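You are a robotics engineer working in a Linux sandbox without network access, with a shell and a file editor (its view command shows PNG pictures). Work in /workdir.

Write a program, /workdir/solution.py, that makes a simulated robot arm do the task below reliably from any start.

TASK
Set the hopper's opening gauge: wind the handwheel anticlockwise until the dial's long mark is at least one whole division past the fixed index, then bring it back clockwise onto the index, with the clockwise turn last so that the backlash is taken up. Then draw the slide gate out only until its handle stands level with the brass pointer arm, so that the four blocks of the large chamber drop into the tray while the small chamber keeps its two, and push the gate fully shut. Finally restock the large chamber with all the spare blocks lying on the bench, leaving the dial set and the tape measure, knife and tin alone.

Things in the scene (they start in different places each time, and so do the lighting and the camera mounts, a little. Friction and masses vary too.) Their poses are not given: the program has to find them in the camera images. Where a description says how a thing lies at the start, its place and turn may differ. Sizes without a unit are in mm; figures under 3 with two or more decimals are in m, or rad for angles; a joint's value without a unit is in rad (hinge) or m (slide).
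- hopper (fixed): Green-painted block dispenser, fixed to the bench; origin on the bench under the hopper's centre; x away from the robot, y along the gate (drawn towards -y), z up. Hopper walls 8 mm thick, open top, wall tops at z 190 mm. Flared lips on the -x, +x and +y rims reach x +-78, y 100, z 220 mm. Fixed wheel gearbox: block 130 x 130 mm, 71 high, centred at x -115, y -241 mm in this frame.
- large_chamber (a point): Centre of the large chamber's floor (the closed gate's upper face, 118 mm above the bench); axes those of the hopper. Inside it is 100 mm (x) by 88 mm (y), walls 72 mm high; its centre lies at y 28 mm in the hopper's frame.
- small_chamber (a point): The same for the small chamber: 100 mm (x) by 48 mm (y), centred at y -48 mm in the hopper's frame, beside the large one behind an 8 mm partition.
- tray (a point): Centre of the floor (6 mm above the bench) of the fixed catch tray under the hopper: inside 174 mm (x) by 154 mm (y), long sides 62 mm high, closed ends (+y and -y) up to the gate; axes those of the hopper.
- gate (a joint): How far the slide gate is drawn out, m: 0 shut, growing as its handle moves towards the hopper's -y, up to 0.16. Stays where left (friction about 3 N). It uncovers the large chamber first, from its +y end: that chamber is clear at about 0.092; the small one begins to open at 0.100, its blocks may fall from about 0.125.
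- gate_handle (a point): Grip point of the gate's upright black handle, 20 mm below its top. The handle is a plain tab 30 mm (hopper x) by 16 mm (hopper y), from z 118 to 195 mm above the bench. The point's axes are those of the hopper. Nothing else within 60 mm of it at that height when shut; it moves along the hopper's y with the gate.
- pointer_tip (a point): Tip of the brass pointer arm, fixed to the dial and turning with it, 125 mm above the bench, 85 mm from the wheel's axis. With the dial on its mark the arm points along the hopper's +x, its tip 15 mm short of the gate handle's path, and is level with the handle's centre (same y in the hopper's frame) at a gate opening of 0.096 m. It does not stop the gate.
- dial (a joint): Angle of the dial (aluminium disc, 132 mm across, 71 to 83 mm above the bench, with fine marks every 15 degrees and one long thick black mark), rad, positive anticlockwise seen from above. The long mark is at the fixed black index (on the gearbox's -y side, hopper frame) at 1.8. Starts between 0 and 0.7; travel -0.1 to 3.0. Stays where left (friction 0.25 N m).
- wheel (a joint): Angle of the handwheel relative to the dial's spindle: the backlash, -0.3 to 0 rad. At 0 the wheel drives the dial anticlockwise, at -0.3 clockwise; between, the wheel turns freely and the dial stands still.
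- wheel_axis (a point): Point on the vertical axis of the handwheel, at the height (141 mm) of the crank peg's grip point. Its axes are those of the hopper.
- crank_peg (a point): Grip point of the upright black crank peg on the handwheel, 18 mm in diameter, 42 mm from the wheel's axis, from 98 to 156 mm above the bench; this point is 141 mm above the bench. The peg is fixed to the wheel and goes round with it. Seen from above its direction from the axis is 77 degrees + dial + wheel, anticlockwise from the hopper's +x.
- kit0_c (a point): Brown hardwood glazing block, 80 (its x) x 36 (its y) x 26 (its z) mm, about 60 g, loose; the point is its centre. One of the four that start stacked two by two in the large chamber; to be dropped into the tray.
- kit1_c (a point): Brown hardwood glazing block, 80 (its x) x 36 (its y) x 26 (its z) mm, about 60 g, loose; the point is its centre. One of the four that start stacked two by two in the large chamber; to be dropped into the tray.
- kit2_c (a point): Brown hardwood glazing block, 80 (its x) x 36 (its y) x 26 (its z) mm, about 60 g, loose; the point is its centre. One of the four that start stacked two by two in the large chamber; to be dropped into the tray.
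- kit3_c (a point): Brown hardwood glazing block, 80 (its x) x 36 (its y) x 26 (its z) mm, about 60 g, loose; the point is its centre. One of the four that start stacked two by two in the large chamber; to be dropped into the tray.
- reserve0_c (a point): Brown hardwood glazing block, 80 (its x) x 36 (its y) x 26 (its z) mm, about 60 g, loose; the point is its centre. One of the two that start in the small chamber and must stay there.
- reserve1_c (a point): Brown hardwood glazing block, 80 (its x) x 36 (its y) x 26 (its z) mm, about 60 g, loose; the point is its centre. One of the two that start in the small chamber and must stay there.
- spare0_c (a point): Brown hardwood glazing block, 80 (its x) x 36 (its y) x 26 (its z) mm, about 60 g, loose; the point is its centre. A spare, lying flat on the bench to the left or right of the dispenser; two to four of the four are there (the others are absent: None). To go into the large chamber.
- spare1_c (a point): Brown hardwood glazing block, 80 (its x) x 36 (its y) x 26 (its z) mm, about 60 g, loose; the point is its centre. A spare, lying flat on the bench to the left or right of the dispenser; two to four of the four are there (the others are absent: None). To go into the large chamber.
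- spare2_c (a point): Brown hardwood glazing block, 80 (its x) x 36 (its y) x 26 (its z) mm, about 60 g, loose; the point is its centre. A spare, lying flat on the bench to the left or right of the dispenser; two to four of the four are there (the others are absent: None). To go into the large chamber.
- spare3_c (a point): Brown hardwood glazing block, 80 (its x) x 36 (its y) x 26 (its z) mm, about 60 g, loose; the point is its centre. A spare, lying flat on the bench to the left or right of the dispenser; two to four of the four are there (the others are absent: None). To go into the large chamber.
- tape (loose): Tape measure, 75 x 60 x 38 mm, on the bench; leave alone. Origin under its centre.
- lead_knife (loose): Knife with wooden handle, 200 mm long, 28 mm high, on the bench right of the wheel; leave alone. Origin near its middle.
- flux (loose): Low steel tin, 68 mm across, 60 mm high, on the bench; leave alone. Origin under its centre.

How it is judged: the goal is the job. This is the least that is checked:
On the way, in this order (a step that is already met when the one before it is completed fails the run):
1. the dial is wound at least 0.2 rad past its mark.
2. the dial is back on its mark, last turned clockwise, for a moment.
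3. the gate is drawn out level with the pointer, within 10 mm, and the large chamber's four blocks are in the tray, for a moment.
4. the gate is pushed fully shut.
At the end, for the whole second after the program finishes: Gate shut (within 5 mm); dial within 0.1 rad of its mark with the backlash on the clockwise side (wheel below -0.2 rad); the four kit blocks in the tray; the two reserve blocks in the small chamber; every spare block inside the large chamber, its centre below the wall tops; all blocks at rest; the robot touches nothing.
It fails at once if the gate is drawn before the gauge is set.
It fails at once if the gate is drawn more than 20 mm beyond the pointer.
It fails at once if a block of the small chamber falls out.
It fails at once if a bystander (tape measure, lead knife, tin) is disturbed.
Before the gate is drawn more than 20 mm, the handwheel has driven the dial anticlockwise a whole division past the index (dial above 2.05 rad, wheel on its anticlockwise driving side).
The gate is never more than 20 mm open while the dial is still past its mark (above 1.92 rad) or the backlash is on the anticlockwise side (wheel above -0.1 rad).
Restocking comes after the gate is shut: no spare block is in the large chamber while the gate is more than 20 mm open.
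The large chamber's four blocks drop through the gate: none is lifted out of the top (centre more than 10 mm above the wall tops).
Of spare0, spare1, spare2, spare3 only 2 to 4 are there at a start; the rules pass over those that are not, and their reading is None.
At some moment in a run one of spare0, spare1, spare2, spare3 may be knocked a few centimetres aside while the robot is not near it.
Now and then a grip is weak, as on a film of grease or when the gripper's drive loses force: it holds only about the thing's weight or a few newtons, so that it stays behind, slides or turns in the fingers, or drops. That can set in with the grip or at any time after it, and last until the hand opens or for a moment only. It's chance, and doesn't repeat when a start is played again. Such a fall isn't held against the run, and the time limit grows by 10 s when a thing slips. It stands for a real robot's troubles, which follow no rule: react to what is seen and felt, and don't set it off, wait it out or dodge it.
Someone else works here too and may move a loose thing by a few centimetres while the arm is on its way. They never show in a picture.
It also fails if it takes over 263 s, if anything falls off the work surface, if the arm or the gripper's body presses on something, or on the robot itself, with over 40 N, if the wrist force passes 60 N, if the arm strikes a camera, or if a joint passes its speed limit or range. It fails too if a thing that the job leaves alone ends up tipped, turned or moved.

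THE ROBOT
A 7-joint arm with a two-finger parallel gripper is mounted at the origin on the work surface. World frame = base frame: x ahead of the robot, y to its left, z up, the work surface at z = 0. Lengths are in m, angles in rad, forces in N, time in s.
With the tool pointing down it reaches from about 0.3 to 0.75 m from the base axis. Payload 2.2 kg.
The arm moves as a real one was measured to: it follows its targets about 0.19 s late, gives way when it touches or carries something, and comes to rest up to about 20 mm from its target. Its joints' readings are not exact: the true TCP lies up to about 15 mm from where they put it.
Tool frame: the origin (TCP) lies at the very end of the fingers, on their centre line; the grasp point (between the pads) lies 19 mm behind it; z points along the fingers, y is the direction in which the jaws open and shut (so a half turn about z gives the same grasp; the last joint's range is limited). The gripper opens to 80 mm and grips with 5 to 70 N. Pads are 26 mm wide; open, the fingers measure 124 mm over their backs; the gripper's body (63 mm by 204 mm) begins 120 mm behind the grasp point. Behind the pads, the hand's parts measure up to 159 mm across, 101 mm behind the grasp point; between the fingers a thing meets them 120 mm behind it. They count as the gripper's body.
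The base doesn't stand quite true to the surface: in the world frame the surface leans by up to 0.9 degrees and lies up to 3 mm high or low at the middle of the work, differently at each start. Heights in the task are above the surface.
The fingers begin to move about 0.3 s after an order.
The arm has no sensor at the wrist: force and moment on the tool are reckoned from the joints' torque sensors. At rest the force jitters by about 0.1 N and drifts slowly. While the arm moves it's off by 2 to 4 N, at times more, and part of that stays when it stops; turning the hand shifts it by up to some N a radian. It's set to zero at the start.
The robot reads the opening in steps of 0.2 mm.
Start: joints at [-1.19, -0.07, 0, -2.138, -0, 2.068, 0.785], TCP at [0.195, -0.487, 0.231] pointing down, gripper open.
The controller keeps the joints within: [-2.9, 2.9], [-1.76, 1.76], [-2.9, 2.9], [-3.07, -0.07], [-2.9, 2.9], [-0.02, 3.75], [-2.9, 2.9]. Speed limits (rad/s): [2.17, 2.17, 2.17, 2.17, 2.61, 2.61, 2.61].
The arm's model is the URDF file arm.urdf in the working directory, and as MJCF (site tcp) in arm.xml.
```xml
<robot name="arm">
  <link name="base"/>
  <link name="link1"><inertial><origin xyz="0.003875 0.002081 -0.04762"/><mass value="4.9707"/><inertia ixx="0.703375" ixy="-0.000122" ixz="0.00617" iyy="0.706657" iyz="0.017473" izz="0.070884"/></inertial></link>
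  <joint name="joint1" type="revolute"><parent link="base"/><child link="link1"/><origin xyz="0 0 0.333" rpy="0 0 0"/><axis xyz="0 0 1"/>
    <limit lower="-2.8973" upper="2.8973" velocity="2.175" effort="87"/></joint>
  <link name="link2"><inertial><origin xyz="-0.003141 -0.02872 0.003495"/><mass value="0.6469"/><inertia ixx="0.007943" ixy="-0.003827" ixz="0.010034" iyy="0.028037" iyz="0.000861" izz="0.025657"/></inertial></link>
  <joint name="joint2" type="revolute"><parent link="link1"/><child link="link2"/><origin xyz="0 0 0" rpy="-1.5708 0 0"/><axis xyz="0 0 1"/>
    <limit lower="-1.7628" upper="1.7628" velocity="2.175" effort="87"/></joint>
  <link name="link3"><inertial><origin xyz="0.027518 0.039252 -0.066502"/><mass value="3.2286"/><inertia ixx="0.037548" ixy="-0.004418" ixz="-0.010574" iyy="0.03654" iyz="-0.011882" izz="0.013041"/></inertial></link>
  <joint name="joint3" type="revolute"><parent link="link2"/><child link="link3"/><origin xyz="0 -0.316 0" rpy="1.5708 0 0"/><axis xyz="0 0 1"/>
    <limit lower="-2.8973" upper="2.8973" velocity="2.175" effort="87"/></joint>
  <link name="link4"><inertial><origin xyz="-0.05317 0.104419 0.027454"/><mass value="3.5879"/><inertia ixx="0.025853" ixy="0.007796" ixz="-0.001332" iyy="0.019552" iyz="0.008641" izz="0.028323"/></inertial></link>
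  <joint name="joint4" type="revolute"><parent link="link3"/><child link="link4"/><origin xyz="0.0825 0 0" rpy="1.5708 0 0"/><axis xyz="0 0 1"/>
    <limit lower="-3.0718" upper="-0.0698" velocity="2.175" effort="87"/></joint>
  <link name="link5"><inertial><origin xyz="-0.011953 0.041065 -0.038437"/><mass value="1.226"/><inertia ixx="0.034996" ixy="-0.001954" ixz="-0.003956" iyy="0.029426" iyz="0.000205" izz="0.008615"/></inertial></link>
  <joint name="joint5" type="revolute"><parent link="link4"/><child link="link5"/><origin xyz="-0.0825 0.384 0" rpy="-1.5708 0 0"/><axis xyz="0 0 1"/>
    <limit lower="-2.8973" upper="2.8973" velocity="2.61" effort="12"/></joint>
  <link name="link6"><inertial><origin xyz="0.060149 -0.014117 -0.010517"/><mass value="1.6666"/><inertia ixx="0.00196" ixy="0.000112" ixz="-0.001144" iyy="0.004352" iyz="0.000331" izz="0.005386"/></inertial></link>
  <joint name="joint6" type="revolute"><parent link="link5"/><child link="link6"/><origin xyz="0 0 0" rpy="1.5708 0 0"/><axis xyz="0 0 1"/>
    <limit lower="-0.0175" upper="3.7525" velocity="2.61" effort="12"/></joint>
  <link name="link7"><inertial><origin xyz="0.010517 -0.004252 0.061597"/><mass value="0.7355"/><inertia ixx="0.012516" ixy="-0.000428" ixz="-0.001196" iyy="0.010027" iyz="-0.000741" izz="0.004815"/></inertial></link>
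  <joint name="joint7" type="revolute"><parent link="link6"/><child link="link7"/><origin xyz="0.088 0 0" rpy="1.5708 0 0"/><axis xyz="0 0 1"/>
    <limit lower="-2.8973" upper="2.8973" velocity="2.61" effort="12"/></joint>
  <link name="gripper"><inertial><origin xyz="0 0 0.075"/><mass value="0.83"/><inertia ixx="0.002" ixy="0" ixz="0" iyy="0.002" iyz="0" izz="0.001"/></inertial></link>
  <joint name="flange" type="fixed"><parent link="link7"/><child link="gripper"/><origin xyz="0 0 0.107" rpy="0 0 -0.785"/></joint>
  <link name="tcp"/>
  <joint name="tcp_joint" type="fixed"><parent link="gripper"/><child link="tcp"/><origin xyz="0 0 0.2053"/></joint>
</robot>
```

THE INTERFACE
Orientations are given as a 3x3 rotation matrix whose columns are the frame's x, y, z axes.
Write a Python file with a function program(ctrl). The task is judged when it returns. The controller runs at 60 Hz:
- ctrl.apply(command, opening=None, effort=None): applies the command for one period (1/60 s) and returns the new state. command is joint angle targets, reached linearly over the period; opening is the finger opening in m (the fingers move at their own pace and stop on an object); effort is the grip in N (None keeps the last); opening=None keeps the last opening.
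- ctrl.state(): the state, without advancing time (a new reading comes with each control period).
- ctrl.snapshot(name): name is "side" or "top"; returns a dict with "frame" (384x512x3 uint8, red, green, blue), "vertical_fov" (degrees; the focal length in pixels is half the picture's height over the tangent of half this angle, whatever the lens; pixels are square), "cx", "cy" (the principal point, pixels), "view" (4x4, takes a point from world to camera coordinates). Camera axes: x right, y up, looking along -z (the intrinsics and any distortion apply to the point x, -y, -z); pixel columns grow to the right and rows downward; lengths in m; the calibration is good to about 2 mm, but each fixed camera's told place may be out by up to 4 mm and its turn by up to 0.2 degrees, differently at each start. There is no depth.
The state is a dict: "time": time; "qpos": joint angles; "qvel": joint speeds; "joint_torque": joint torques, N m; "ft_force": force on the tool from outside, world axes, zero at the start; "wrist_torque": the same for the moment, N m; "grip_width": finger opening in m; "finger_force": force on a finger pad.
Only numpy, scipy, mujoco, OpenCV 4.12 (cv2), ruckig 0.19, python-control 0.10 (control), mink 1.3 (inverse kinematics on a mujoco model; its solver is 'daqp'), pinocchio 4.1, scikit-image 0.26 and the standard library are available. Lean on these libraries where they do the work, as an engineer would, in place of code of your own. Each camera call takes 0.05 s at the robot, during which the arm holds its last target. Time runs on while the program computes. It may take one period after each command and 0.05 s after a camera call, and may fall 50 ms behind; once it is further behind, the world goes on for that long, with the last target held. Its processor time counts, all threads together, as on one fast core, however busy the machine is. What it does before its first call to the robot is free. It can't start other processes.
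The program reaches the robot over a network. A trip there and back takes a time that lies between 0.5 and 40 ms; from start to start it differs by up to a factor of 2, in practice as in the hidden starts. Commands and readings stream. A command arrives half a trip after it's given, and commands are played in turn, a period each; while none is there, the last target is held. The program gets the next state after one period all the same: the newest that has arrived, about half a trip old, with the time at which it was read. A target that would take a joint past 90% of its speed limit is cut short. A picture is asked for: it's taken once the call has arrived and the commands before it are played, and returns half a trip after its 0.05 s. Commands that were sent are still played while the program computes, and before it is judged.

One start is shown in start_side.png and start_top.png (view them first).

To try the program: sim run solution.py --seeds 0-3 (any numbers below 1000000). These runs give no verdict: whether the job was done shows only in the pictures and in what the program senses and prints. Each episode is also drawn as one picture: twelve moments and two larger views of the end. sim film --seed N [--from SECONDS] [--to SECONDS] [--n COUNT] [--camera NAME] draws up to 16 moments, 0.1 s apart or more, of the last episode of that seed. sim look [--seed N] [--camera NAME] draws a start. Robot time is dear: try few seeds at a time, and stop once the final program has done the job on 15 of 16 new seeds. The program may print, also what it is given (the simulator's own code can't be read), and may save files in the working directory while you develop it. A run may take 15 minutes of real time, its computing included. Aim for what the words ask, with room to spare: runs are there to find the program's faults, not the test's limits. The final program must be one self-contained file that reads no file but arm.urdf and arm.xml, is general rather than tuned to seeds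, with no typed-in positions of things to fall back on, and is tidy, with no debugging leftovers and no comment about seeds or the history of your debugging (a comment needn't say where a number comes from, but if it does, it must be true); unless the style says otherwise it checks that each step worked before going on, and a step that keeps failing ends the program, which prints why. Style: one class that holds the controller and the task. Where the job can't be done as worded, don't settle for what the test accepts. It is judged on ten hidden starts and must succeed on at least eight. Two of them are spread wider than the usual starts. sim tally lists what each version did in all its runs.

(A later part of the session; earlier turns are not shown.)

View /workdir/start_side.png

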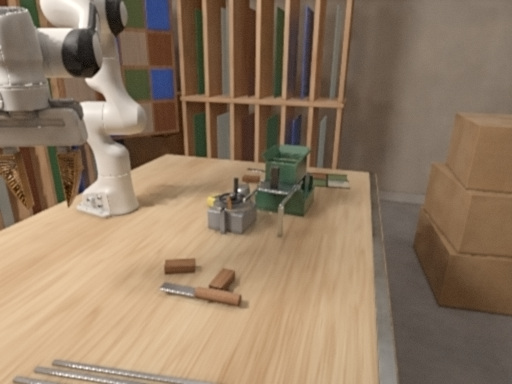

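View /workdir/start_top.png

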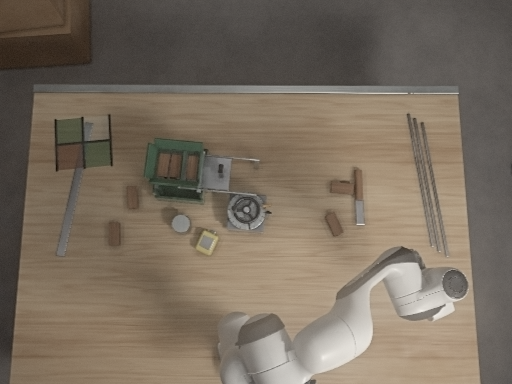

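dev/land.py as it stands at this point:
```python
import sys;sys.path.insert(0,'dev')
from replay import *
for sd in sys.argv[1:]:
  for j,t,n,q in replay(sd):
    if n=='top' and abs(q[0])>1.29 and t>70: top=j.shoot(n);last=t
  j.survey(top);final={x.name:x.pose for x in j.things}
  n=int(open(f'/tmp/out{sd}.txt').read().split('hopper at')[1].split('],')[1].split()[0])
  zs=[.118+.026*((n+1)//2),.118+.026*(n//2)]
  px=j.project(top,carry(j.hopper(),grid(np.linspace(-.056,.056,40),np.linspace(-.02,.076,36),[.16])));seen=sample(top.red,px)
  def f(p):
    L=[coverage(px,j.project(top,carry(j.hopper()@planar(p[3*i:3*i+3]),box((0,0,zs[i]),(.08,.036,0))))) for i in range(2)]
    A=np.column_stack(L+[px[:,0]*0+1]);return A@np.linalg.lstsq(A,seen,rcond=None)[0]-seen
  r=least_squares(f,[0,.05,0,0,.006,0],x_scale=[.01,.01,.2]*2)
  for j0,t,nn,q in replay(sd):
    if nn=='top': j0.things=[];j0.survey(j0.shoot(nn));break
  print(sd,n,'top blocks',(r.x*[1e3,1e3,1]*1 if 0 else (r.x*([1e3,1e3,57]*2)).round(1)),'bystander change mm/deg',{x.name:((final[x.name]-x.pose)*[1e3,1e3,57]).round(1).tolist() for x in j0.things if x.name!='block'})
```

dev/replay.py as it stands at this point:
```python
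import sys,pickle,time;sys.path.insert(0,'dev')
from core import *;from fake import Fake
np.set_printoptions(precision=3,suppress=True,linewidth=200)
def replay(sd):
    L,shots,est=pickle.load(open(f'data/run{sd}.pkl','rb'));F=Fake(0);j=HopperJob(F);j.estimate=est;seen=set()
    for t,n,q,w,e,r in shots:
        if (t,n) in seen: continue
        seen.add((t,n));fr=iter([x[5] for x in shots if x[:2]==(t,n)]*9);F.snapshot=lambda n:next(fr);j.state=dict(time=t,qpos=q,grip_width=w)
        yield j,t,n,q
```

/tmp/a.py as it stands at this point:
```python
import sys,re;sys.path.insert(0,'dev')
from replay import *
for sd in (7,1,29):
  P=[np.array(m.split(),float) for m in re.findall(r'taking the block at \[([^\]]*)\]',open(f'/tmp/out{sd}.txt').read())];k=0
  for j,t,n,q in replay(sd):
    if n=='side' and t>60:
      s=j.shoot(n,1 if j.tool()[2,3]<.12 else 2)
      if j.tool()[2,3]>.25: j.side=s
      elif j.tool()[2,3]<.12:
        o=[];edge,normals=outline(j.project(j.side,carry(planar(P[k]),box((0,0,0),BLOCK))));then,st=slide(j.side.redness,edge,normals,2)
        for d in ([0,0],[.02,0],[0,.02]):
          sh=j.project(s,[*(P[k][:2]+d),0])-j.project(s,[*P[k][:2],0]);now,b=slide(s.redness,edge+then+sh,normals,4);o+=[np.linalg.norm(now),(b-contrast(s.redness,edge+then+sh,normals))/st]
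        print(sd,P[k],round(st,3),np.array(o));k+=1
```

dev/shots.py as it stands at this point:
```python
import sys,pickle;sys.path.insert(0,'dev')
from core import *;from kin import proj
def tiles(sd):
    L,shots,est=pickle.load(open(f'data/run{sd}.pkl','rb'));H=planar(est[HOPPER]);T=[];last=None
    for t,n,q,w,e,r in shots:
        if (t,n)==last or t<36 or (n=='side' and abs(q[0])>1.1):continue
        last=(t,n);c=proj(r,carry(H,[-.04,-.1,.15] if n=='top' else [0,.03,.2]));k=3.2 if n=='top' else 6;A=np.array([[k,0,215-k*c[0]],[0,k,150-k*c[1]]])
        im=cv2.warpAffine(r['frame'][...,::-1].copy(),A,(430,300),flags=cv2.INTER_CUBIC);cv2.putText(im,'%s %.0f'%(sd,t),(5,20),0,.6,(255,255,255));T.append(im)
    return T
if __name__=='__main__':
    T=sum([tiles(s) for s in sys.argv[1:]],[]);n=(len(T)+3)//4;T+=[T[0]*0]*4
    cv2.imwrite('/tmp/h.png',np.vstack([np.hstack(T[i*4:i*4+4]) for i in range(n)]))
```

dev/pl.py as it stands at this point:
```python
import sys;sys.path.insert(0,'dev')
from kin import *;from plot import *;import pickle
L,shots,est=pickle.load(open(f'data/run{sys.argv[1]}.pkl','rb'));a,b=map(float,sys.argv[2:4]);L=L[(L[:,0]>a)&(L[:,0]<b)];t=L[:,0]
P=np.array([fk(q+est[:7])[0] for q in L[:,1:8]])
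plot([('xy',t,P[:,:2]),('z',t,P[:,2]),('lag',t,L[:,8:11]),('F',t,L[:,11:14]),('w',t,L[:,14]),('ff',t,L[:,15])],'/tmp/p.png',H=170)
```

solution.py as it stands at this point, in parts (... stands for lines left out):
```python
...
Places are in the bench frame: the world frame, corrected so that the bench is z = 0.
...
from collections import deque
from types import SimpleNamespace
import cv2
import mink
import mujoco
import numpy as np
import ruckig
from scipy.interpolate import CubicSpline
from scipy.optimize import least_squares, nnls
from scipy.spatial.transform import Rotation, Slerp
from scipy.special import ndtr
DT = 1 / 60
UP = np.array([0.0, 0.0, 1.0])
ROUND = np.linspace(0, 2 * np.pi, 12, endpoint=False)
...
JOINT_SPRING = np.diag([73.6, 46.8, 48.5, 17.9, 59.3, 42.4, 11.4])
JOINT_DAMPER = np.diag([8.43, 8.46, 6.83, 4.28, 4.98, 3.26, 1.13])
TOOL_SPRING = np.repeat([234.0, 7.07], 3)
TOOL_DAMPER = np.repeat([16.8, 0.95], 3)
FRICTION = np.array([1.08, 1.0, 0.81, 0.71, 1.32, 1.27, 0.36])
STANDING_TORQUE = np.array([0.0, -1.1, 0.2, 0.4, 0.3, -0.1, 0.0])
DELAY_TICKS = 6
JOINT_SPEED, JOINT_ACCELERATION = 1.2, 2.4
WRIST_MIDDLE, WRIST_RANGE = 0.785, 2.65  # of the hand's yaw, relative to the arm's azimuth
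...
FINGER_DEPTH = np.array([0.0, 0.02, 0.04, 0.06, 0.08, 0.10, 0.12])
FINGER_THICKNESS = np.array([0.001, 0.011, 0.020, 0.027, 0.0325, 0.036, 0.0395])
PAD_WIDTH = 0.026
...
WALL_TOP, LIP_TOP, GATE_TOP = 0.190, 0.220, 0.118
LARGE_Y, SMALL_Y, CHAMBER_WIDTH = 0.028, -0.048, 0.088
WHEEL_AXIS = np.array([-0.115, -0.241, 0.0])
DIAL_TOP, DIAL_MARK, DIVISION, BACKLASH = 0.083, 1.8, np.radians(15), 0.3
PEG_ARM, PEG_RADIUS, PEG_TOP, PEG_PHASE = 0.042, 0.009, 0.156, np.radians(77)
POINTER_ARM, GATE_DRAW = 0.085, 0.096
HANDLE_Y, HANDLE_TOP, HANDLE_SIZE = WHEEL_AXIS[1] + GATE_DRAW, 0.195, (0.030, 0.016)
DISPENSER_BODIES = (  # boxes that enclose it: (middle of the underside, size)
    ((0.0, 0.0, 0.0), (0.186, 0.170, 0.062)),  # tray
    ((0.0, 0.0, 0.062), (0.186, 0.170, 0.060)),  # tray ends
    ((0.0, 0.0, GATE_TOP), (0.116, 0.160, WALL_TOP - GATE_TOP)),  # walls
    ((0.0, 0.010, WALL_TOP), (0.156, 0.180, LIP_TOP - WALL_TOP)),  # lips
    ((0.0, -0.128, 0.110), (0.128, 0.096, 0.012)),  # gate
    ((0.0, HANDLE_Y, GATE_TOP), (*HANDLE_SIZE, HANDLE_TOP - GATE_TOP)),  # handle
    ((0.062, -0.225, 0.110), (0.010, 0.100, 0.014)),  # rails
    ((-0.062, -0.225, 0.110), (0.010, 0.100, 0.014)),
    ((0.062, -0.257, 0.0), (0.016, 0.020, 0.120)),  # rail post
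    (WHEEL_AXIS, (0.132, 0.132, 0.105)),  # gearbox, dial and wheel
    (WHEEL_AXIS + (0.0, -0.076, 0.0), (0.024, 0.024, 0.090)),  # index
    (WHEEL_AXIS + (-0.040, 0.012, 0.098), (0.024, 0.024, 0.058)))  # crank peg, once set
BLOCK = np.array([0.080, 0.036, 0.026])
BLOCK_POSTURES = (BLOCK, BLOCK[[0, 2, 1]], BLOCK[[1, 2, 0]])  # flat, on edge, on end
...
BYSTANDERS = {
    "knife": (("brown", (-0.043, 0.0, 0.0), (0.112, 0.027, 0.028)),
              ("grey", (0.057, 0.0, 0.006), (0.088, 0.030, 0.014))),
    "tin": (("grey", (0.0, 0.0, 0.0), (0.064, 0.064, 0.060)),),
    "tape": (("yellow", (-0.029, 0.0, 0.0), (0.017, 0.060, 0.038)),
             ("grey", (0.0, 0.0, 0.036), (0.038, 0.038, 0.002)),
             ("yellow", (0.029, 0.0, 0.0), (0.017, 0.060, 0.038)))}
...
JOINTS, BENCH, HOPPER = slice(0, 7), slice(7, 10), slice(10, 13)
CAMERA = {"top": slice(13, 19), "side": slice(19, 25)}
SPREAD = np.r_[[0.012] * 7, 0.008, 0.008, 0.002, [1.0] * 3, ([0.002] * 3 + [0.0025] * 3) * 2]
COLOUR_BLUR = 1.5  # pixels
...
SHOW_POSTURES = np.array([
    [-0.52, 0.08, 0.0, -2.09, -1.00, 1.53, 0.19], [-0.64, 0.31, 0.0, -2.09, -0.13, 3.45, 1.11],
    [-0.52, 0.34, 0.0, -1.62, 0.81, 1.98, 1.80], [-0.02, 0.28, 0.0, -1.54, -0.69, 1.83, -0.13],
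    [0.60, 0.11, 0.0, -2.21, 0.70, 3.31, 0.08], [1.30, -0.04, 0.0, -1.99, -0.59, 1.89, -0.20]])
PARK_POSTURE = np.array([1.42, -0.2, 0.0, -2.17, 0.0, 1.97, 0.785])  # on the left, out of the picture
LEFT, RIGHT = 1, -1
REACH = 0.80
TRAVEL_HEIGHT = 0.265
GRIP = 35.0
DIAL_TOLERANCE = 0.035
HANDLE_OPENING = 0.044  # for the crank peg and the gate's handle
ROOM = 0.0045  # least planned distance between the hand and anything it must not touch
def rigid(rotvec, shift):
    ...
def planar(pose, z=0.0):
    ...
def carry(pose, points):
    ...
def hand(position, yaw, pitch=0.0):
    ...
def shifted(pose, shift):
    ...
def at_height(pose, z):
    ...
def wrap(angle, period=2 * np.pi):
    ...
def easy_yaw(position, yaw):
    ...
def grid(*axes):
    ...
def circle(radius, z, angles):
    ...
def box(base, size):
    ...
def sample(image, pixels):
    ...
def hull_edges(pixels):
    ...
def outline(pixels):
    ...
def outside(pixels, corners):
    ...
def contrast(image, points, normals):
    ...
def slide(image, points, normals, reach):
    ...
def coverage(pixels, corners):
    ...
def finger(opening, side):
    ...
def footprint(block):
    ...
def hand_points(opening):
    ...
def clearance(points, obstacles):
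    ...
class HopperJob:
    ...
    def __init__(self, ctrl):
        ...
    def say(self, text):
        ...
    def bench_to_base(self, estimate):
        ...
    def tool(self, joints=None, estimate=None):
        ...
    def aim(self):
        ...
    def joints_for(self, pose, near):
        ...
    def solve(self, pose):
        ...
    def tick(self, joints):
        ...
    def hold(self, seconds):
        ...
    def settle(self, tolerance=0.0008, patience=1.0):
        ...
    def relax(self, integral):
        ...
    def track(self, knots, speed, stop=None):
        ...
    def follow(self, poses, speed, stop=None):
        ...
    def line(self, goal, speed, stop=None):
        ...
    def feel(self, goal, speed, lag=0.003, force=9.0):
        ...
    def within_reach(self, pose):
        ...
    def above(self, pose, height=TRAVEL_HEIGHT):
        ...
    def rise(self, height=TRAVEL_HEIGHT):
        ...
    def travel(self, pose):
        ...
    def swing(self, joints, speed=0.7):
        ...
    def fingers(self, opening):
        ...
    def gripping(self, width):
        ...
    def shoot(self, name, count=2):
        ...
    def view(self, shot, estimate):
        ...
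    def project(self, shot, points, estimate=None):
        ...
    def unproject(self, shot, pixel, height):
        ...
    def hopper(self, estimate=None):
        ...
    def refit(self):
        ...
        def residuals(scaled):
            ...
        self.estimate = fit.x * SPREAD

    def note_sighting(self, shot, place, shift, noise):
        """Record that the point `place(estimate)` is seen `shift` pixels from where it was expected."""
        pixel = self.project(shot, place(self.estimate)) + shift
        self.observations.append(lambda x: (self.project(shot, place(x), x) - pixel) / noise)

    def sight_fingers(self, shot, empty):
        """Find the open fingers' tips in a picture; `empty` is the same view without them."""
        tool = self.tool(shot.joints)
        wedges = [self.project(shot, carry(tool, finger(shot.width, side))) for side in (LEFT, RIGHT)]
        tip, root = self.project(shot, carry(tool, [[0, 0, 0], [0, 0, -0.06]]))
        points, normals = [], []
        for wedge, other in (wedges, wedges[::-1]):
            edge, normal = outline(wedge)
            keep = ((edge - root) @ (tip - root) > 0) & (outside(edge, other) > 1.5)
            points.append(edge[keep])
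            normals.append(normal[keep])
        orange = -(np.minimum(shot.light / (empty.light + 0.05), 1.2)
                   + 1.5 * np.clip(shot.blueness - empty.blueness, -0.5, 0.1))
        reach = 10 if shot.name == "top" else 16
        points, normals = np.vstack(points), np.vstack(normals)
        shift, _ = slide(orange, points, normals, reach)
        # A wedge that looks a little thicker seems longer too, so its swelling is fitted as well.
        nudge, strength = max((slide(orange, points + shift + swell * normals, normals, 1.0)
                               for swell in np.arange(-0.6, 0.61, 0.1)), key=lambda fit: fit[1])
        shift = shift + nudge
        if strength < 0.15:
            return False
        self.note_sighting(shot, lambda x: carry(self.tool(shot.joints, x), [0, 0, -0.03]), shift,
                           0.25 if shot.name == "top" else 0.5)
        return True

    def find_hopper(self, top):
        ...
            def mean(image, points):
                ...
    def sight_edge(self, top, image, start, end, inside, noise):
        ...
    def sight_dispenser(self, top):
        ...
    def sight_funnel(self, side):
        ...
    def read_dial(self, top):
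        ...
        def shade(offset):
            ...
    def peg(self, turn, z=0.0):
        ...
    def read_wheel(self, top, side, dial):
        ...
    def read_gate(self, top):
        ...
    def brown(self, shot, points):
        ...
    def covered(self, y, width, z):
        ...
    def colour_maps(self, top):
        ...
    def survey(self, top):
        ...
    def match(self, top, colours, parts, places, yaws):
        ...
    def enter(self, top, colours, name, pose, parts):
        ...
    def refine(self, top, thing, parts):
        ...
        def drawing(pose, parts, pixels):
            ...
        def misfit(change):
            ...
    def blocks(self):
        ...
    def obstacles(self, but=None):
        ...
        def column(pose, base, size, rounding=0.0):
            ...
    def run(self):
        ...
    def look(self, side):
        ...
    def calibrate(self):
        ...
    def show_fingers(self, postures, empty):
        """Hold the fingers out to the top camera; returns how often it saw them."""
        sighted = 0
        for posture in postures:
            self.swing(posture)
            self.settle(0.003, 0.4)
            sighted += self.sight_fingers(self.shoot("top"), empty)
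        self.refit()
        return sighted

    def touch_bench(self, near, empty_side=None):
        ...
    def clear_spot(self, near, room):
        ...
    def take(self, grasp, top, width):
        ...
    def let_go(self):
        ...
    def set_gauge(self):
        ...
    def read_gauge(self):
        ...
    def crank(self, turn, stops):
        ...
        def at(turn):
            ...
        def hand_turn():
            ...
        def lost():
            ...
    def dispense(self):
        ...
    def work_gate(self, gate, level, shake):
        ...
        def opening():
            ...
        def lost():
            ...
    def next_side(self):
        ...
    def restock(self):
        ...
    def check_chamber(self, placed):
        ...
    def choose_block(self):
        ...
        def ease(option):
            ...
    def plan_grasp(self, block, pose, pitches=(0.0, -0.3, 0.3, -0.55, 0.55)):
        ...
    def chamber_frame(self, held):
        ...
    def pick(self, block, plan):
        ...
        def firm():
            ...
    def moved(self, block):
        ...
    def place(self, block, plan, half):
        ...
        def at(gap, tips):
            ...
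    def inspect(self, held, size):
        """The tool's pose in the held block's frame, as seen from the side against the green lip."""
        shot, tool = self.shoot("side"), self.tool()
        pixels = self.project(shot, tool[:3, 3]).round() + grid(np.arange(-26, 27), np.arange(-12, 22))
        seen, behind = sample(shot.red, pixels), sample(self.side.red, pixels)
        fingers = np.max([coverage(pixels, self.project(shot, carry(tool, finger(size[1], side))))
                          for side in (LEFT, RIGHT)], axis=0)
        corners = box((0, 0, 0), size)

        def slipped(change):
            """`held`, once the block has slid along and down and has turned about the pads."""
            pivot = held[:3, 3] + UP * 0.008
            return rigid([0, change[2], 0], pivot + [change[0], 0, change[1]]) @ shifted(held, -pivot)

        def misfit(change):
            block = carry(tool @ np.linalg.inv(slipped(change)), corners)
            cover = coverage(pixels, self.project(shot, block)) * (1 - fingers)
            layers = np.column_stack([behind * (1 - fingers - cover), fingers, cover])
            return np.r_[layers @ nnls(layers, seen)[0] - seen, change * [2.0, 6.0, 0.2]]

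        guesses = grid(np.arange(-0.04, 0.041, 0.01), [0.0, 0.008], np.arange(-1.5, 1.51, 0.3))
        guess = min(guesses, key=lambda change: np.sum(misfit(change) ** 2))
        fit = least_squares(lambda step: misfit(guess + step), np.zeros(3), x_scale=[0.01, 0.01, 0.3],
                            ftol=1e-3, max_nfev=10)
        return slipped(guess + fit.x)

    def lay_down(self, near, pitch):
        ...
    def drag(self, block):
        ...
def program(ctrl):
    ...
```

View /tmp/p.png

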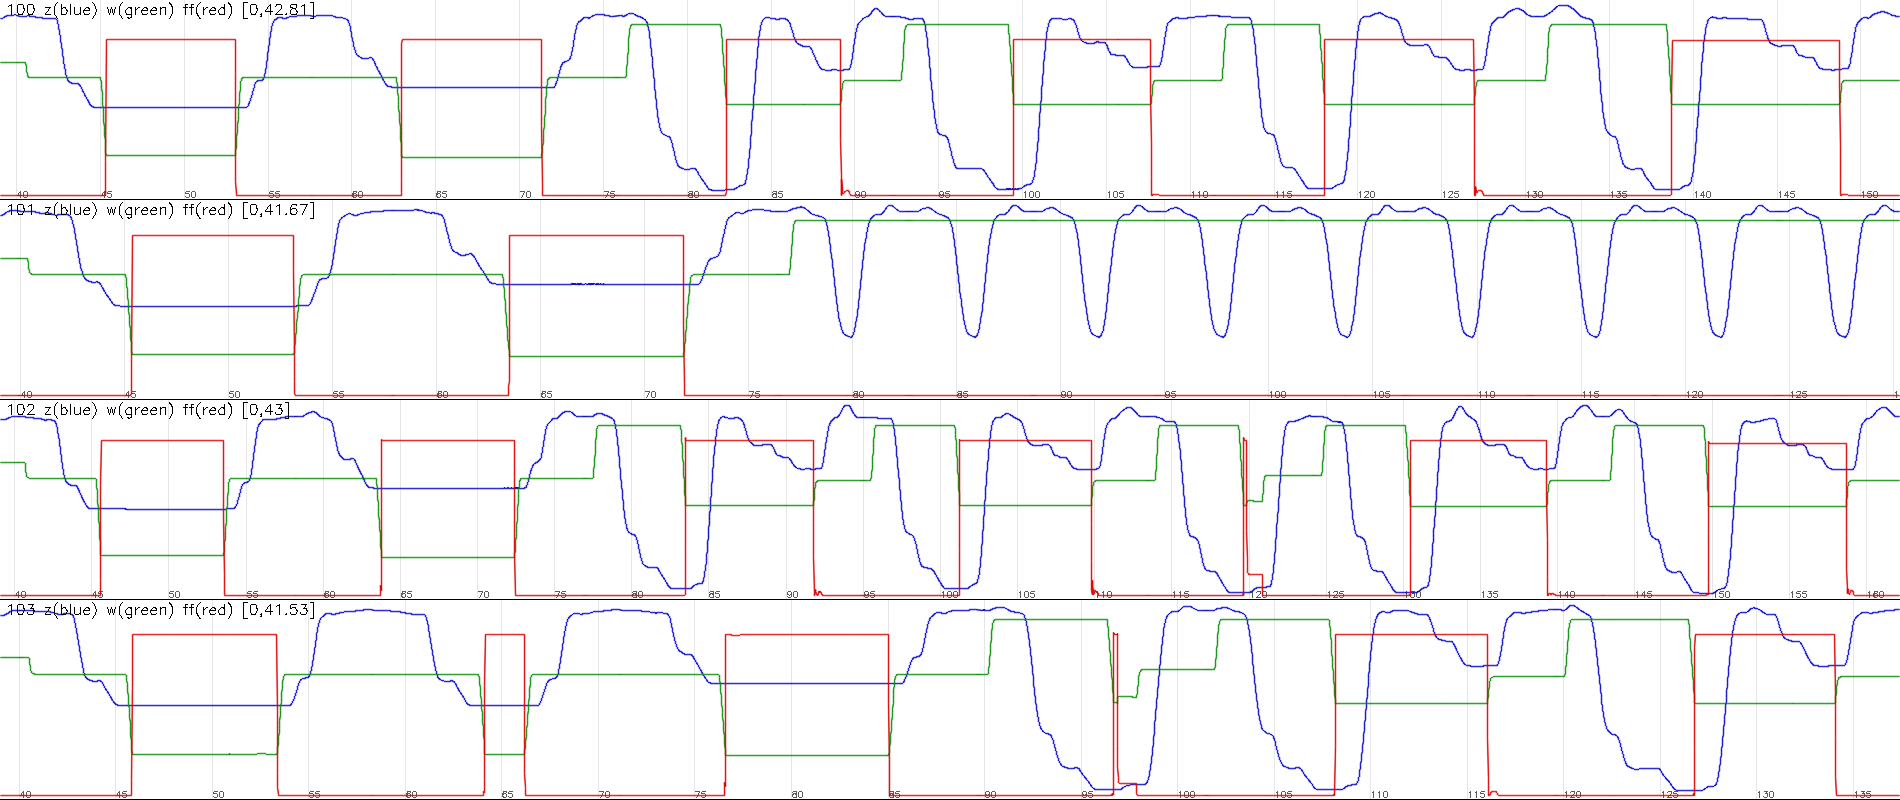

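```bash
cd /workdir; python dev/land.py 100 102 103; cat > dev/insp.py <<'E'
import sys,re;sys.path.insert(0,'dev')
from replay import *
T=[]
for sd in sys.argv[1:]:
  k=0
  for j,t,n,q in replay(sd):
    if n=='side' and t>60:
      z=j.tool()[2,3];raw=j.ctrl.snapshot(n)['frame'];s=j.shoot(n,2)
      if z>.25: j.side=s;raw0=raw
      elif z>.22 and k<2:
        k+=1;held=hand([0,0,.008],0);r=j.inspect(held,BLOCK);c=j.project(s,j.tool()[:3,3]);A=np.array([[8,0,200-8*c[0]],[0,8,130-8*c[1]]])
        for img in (raw[...,::-1].copy(),cv2.cvtColor((128+500*s.red).clip(0,255).astype('uint8'),8),cv2.cvtColor((128+300*s.redness).clip(0,255).astype('uint8'),8),cv2.cvtColor((128+300*j.side.redness).clip(0,255).astype('uint8'),8)):
          im=cv2.warpAffine(img,A,(400,280),flags=cv2.INTER_CUBIC)
          for h,col in ((held,(0,255,0)),(r,(0,0,255))):
            u=j.project(s,carry(j.tool()@np.linalg.inv(h),box((0,0,0),BLOCK)))@A[:,:2].T+A[:,2];cv2.polylines(im,[cv2.convexHull(u.round().astype('int32'))],True,col,1)
          T.append(im)
cv2.imwrite('/tmp/h.png',np.vstack([np.hstack(T[i*4:i*4+4]) for i in range(len(T)//4)]))
E
python dev/insp.py 100 102 29; cat > /tmp/a.py <<'E'
import sys,re;sys.path.insert(0,'dev')
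from replay import *
T=[]
for sd in (103,101):
  for j,t,n,q in replay(sd):
    if n=='top' and 1<t<36:
        raw=j.ctrl.snapshot(n)['frame'];s=j.shoot(n);c=j.project(s,j.tool()[:3,3]);A=np.array([[4,0,140-4*c[0]],[0,4,140-4*c[1]]]);im=cv2.warpAffine(raw[...,::-1].copy(),A,(280,280),flags=cv2.INTER_CUBIC)
        for sd_ in(1,-1):
            u=j.project(s,carry(j.tool(),finger(s.width,sd_)))@A[:,:2].T+A[:,2];cv2.polylines(im,[cv2.convexHull(u.round().astype('int32'))],True,(0,0,255),1)
        T.append(im)
cv2.imwrite('/tmp/p.png',np.vstack([np.hstack(T[i*6:i*6+6]) for i in range(len(T)//6)]))
E
python /tmp/a.py
```

View /tmp/h.png

View /tmp/p.png

```text
100 4 top blocks [ 4.4 50.5 -0.4  4.9 11.4 -0.5] bystander change mm/deg {'knife': [0.2, 0.0, -0.1], 'tin': [0.0, 0.0, 0.0], 'tape': [0.0, 0.0, 0.0]}
102 4 top blocks [ 2.7 47.7  0.2  3.6  9.7 -0.7] bystander change mm/deg {'knife': [0.0, -0.0, -0.0], 'tin': [0.0, 0.0, 0.0], 'tape': [0.0, 0.0, 0.0]}
103 2 top blocks [ 6.4 49.5 -1.   2.9  6.  -1. ] bystander change mm/deg {'knife': [-0.1, -0.1, 0.2], 'tin': [0.0, 0.0, 0.0], 'tape': [0.0, 0.0, 0.0]}
```

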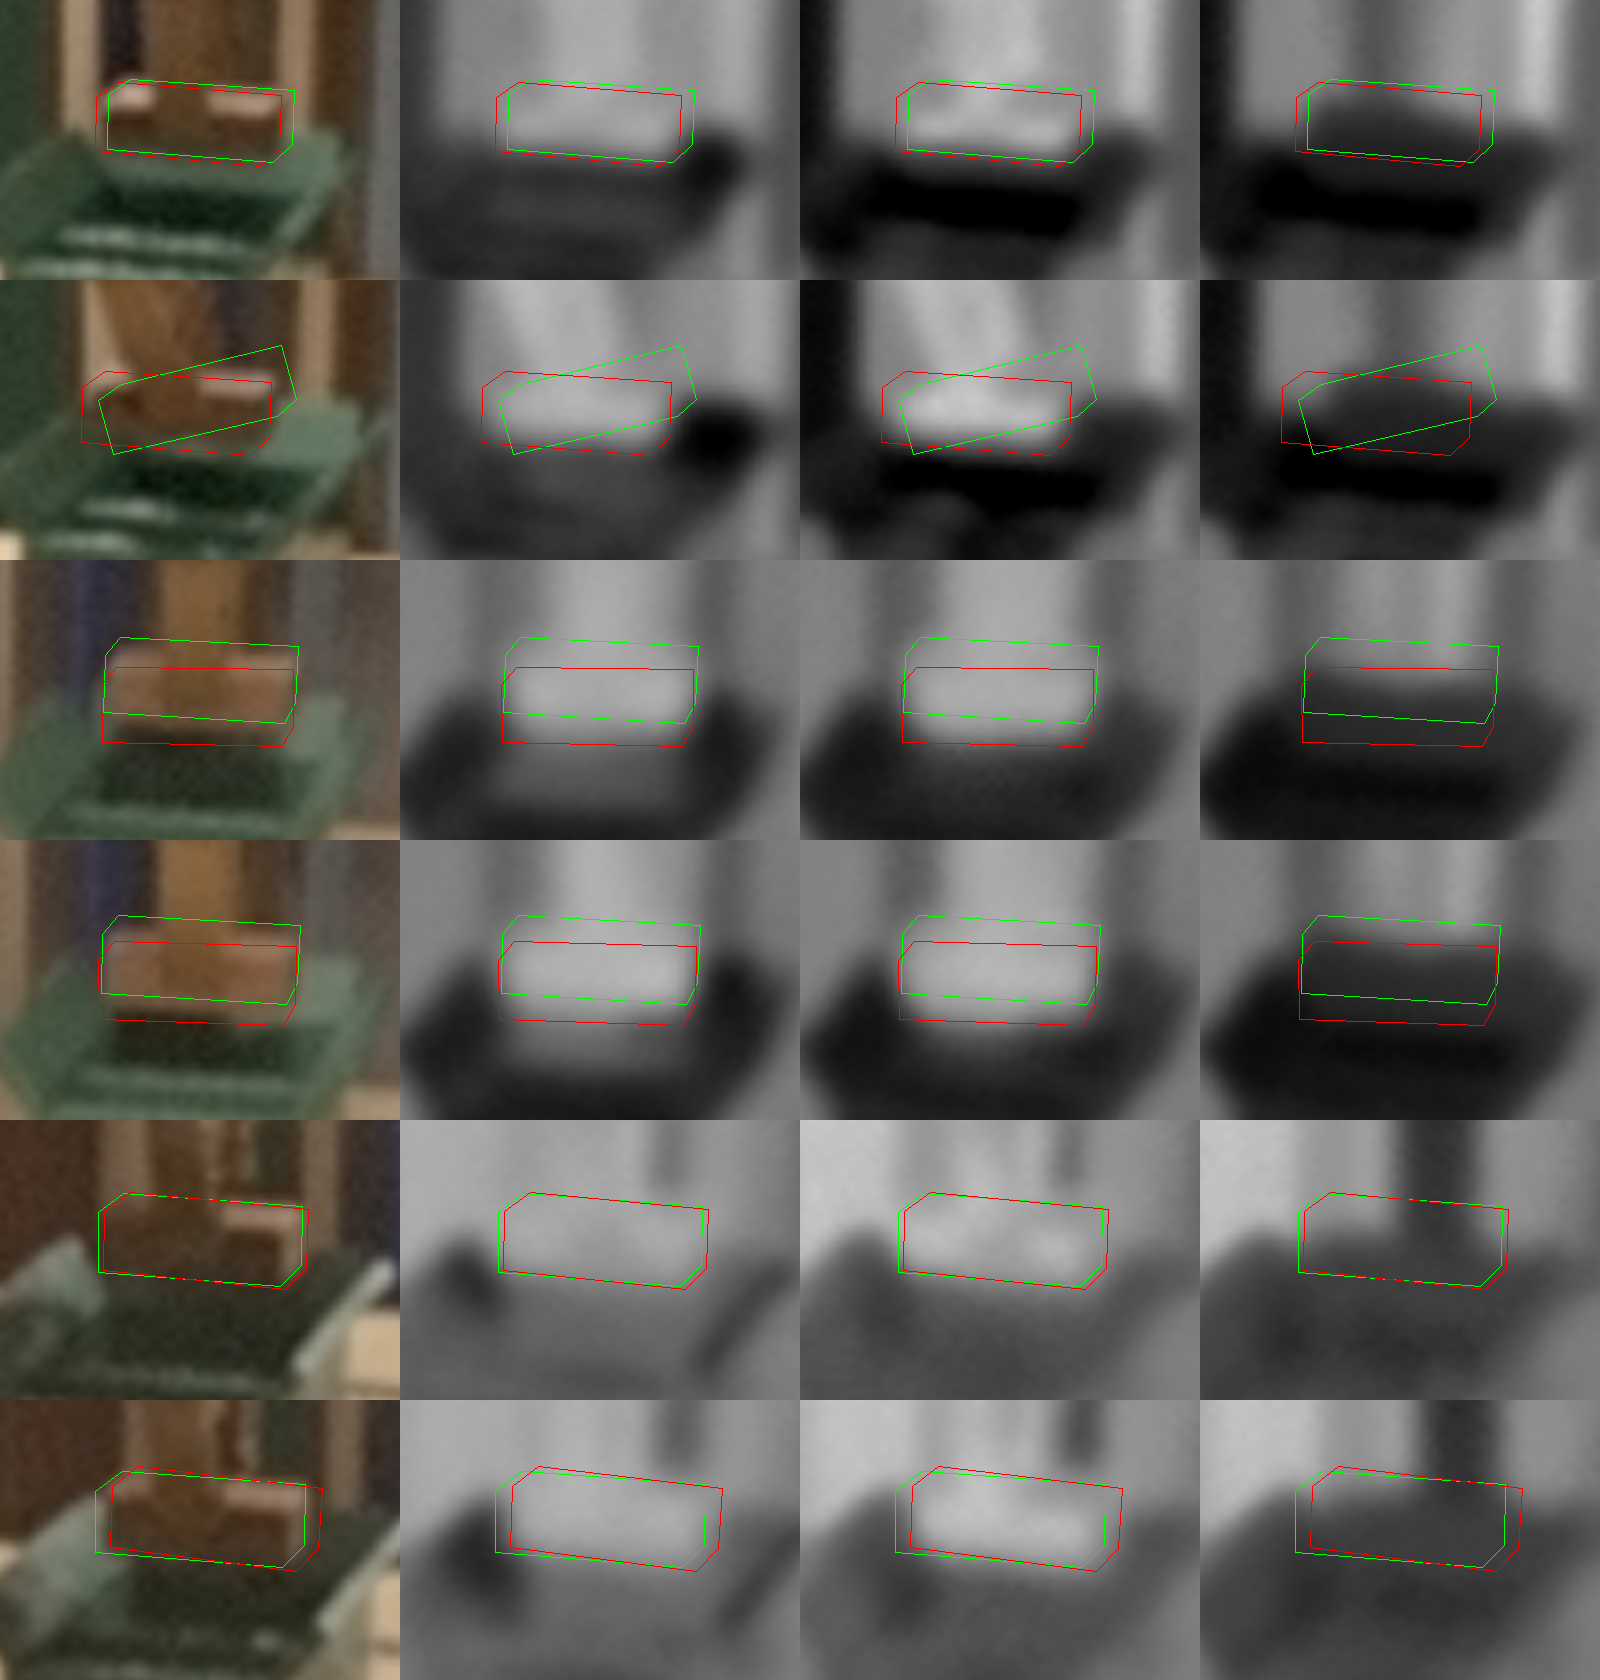

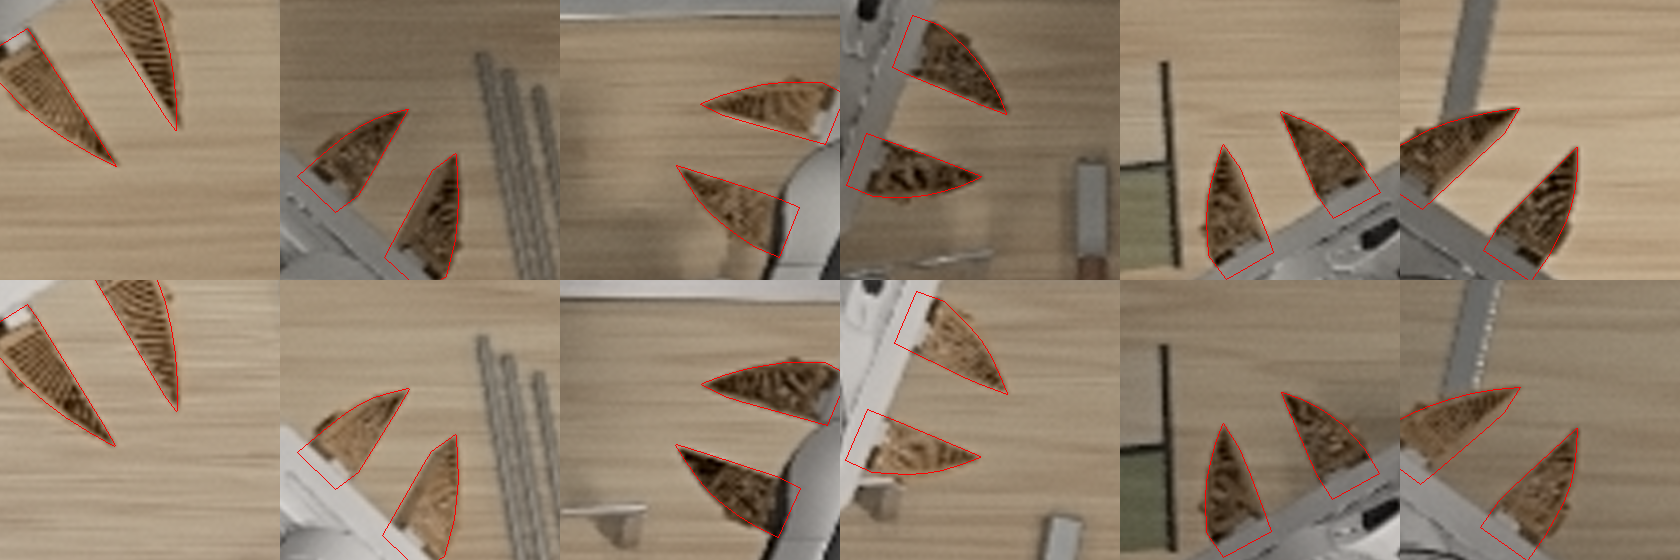

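```bash
cd /workdir; cat > /tmp/a.py <<'E'
import sys,re;sys.path.insert(0,'dev')
from replay import *
import core,textwrap,inspect as I
src=textwrap.dedent(I.getsource(HopperJob.inspect))
def var(*pairs):
    s=src
    for a,b in pairs: assert a in s;s=s.replace(a,b)
    d={};exec(s,vars(core),d);return d['inspect']
A=("sample(shot.red, pixels), sample(self.side.red, pixels)","(np.clip(sample(view.redness, pixels), LO, HI) for view in (shot, self.side))")
B=("layers = np.column_stack([behind * (1 - fingers - cover), fingers, cover])","layers = np.column_stack([behind * (1 - fingers - cover), fingers, cover])")
V={'lin':var(),'ratio':var((A[0],A[1].replace('LO','-.6').replace('HI','.6'))),'clip':var((A[0],A[1].replace('LO','-.25').replace('HI','.2'))),'clip2':var((A[0],A[1].replace('LO','-.2').replace('HI','.12')))}
R={k:[] for k in V}
for sd in (9,7,1,29,100,102,103):
  for j,t,n,q in replay(sd):
    if n=='side' and t>60:
      T=j.tool();z=T[2,3];s=j.shoot(n,2)
      if z>.25: j.side=s
      elif z>.22:
        held=hand([0,0,.008],0,-np.arcsin(T[2,0]));j.shoot=lambda n:s;o=[]
        for k,f in V.items():
            r=f(j,held,BLOCK);c=np.linalg.solve(held,r);v=np.r_[(r-held)[[0,2],3]*1000,c[0,2]*57];R[k].append(v);o+=list(v)
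        del j.shoot;print(sd,round(T[2,0],2),np.round(o,1))
for k in R:print(k,np.sqrt(np.median(np.square(R[k]),0)))
src=textwrap.dedent(I.getsource(HopperJob.sight_fingers))
for w in (1.5,3,6):
  s=src.replace('1.5 * np.clip','%g * np.clip'%w);d={};exec(s,vars(core),d);tot=[]
  for sd in (9,7,1,29,100,101,102,103):
    e={}
    for j,t,n,q in replay(sd):
        if t>38:break
        if abs(q[0])>1.29 and abs(q[4])<.2 and t>30:continue
        s=j.shoot(n,2)
        if t<1:e[n]=s;j.observations=[];continue
        d['sight_fingers'](j,s,e[n])
    j.estimate=j.estimate.copy();j.refit();r=np.hstack([o(j.estimate) for o in j.observations]);tot.append([np.sqrt(np.mean(r**2)),abs(r).max()])
  print(w,np.array(tot).T)
E
python /tmp/a.py
```

```text
9 -0.0 [ 1.4  2.4 -2.1  1.6  1.3 -1.8  1.6  1.3 -1.8  1.6  1.3 -1.9]
9 -0.0 [ 2.4  2.3 -0.2  2.7  2.4  0.1  2.7  2.4  0.1  2.7  2.2 -0.1]
9 -0.0 [ 1.6  4.7 -2.   2.2  3.7 -1.4  2.2  3.7 -1.4  2.2  3.7 -1.2]
7 -0.0 [ 1.4  1.8  0.5  0.3 -0.8  1.7  0.5 -2.8  2.6  0.5 -4.3  2.4]
7 -0.0 [ 3.3  3.2  2.7  2.5  2.8  2.9  2.   1.   3.1  1.8 -0.4  1.8]
1 -0.0 [ 0.2 -1.1 -2.  -0.2 -3.5 -3.  -0.3 -3.9 -3.4 -0.7 -5.2 -3.7]
1 -0.0 [ 4.6  0.5  0.4  5.1 -0.3  1.   5.1 -1.2  0.5  5.2 -2.1  1.2]
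1 -0.0 [-3.3 -0.1  1.  -3.3 -2.9  1.3 -3.3 -3.   1.1 -3.1 -4.1  1.1]
1 0.29 [-14.1   9.5  -3.  -14.3   8.2   0.3 -14.6   7.8  -0.9 -14.    6.6   1.2]
29 -0.0 [-2.4  0.2  1.6 -0.7  1.   2.2 -0.7  1.   2.2 -2.1  1.6  1.4]
29 -0.0 [-6.5 -1.1  2.7 -6.1 -0.1  2.6 -6.1 -0.1  2.6 -6.4 -0.4  2.4]
29 -0.0 [-2.7  1.8  2.9 -1.   1.9  3.5 -1.1  2.   3.5 -2.2  2.1  2.4]
29 -0.0 [-6.2  0.6  3.3 -6.   2.1  2.6 -5.6  1.9  3.8 -5.7  1.7  4.4]
100 -0.0 [ 6.1  2.3  0.8  6.3 -0.2  0.4  5.9 -2.4  0.3  6.2 -3.6  0.8]
100 0.29 [11.4  6.7 -0.1 11.   4.5 -1.4 11.1  2.1 -0.2 10.9  1.2 -0.8]
100 -0.0 [ 8.4  2.8  0.6  8.  -0.  -0.6  7.9 -2.1 -0.5  7.8 -3.2 -0.7]
100 -0.0 [5.8 6.1 2.8 6.4 4.3 2.5 6.6 1.8 3.8 6.5 0.8 3.4]
102 -0.0 [ 1.  12.1 -2.4  0.7  8.6 -1.5  0.4  8.1 -1.1  0.4  6.9 -1.2]
102 -0.0 [ 1.2 10.5 -1.8  1.4  9.2 -0.5  1.   7.5 -0.4  1.4  6.4  0.6]
102 -0.0 [ 1.1 13.  -2.1  0.8  9.8 -0.7  0.6  9.2 -0.4  0.5  8.1 -0.8]
102 -0.0 [ 1.4 10.  -2.   1.8  9.3 -0.2  1.3  7.5 -0.4  1.4  6.7 -0.4]
103 -0.0 [ 1.4 -1.4 -0.4  1.  -3.4 -0.7  1.6 -4.9  1.1  2.2 -5.4  2.6]
103 -0.0 [ 1.9  1.9 -2.8  1.6  0.4 -3.5  2.2 -1.  -2.2  2.6 -1.2 -1.7]
lin [2.447 2.295 2.   ]
ratio [2.165 2.817 1.45 ]
clip [2.158 2.397 1.125]
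clip2 [2.218 3.2   1.24 ]
1.5 [[0.641 0.839 0.97  0.448 0.612 0.584 0.848 0.81 ]
 [1.064 2.12  1.772 1.136 1.457 1.366 2.03  1.665]]
3 [[0.827 0.703 0.883 0.422 0.649 0.477 0.628 0.947]
 [1.483 1.504 1.573 1.019 1.769 1.091 1.416 1.751]]
6 [[0.665 0.749 1.01  0.479 0.584 0.45  0.634 0.967]
 [1.37  1.44  1.93  1.123 1.554 1.146 1.514 1.927]]
```

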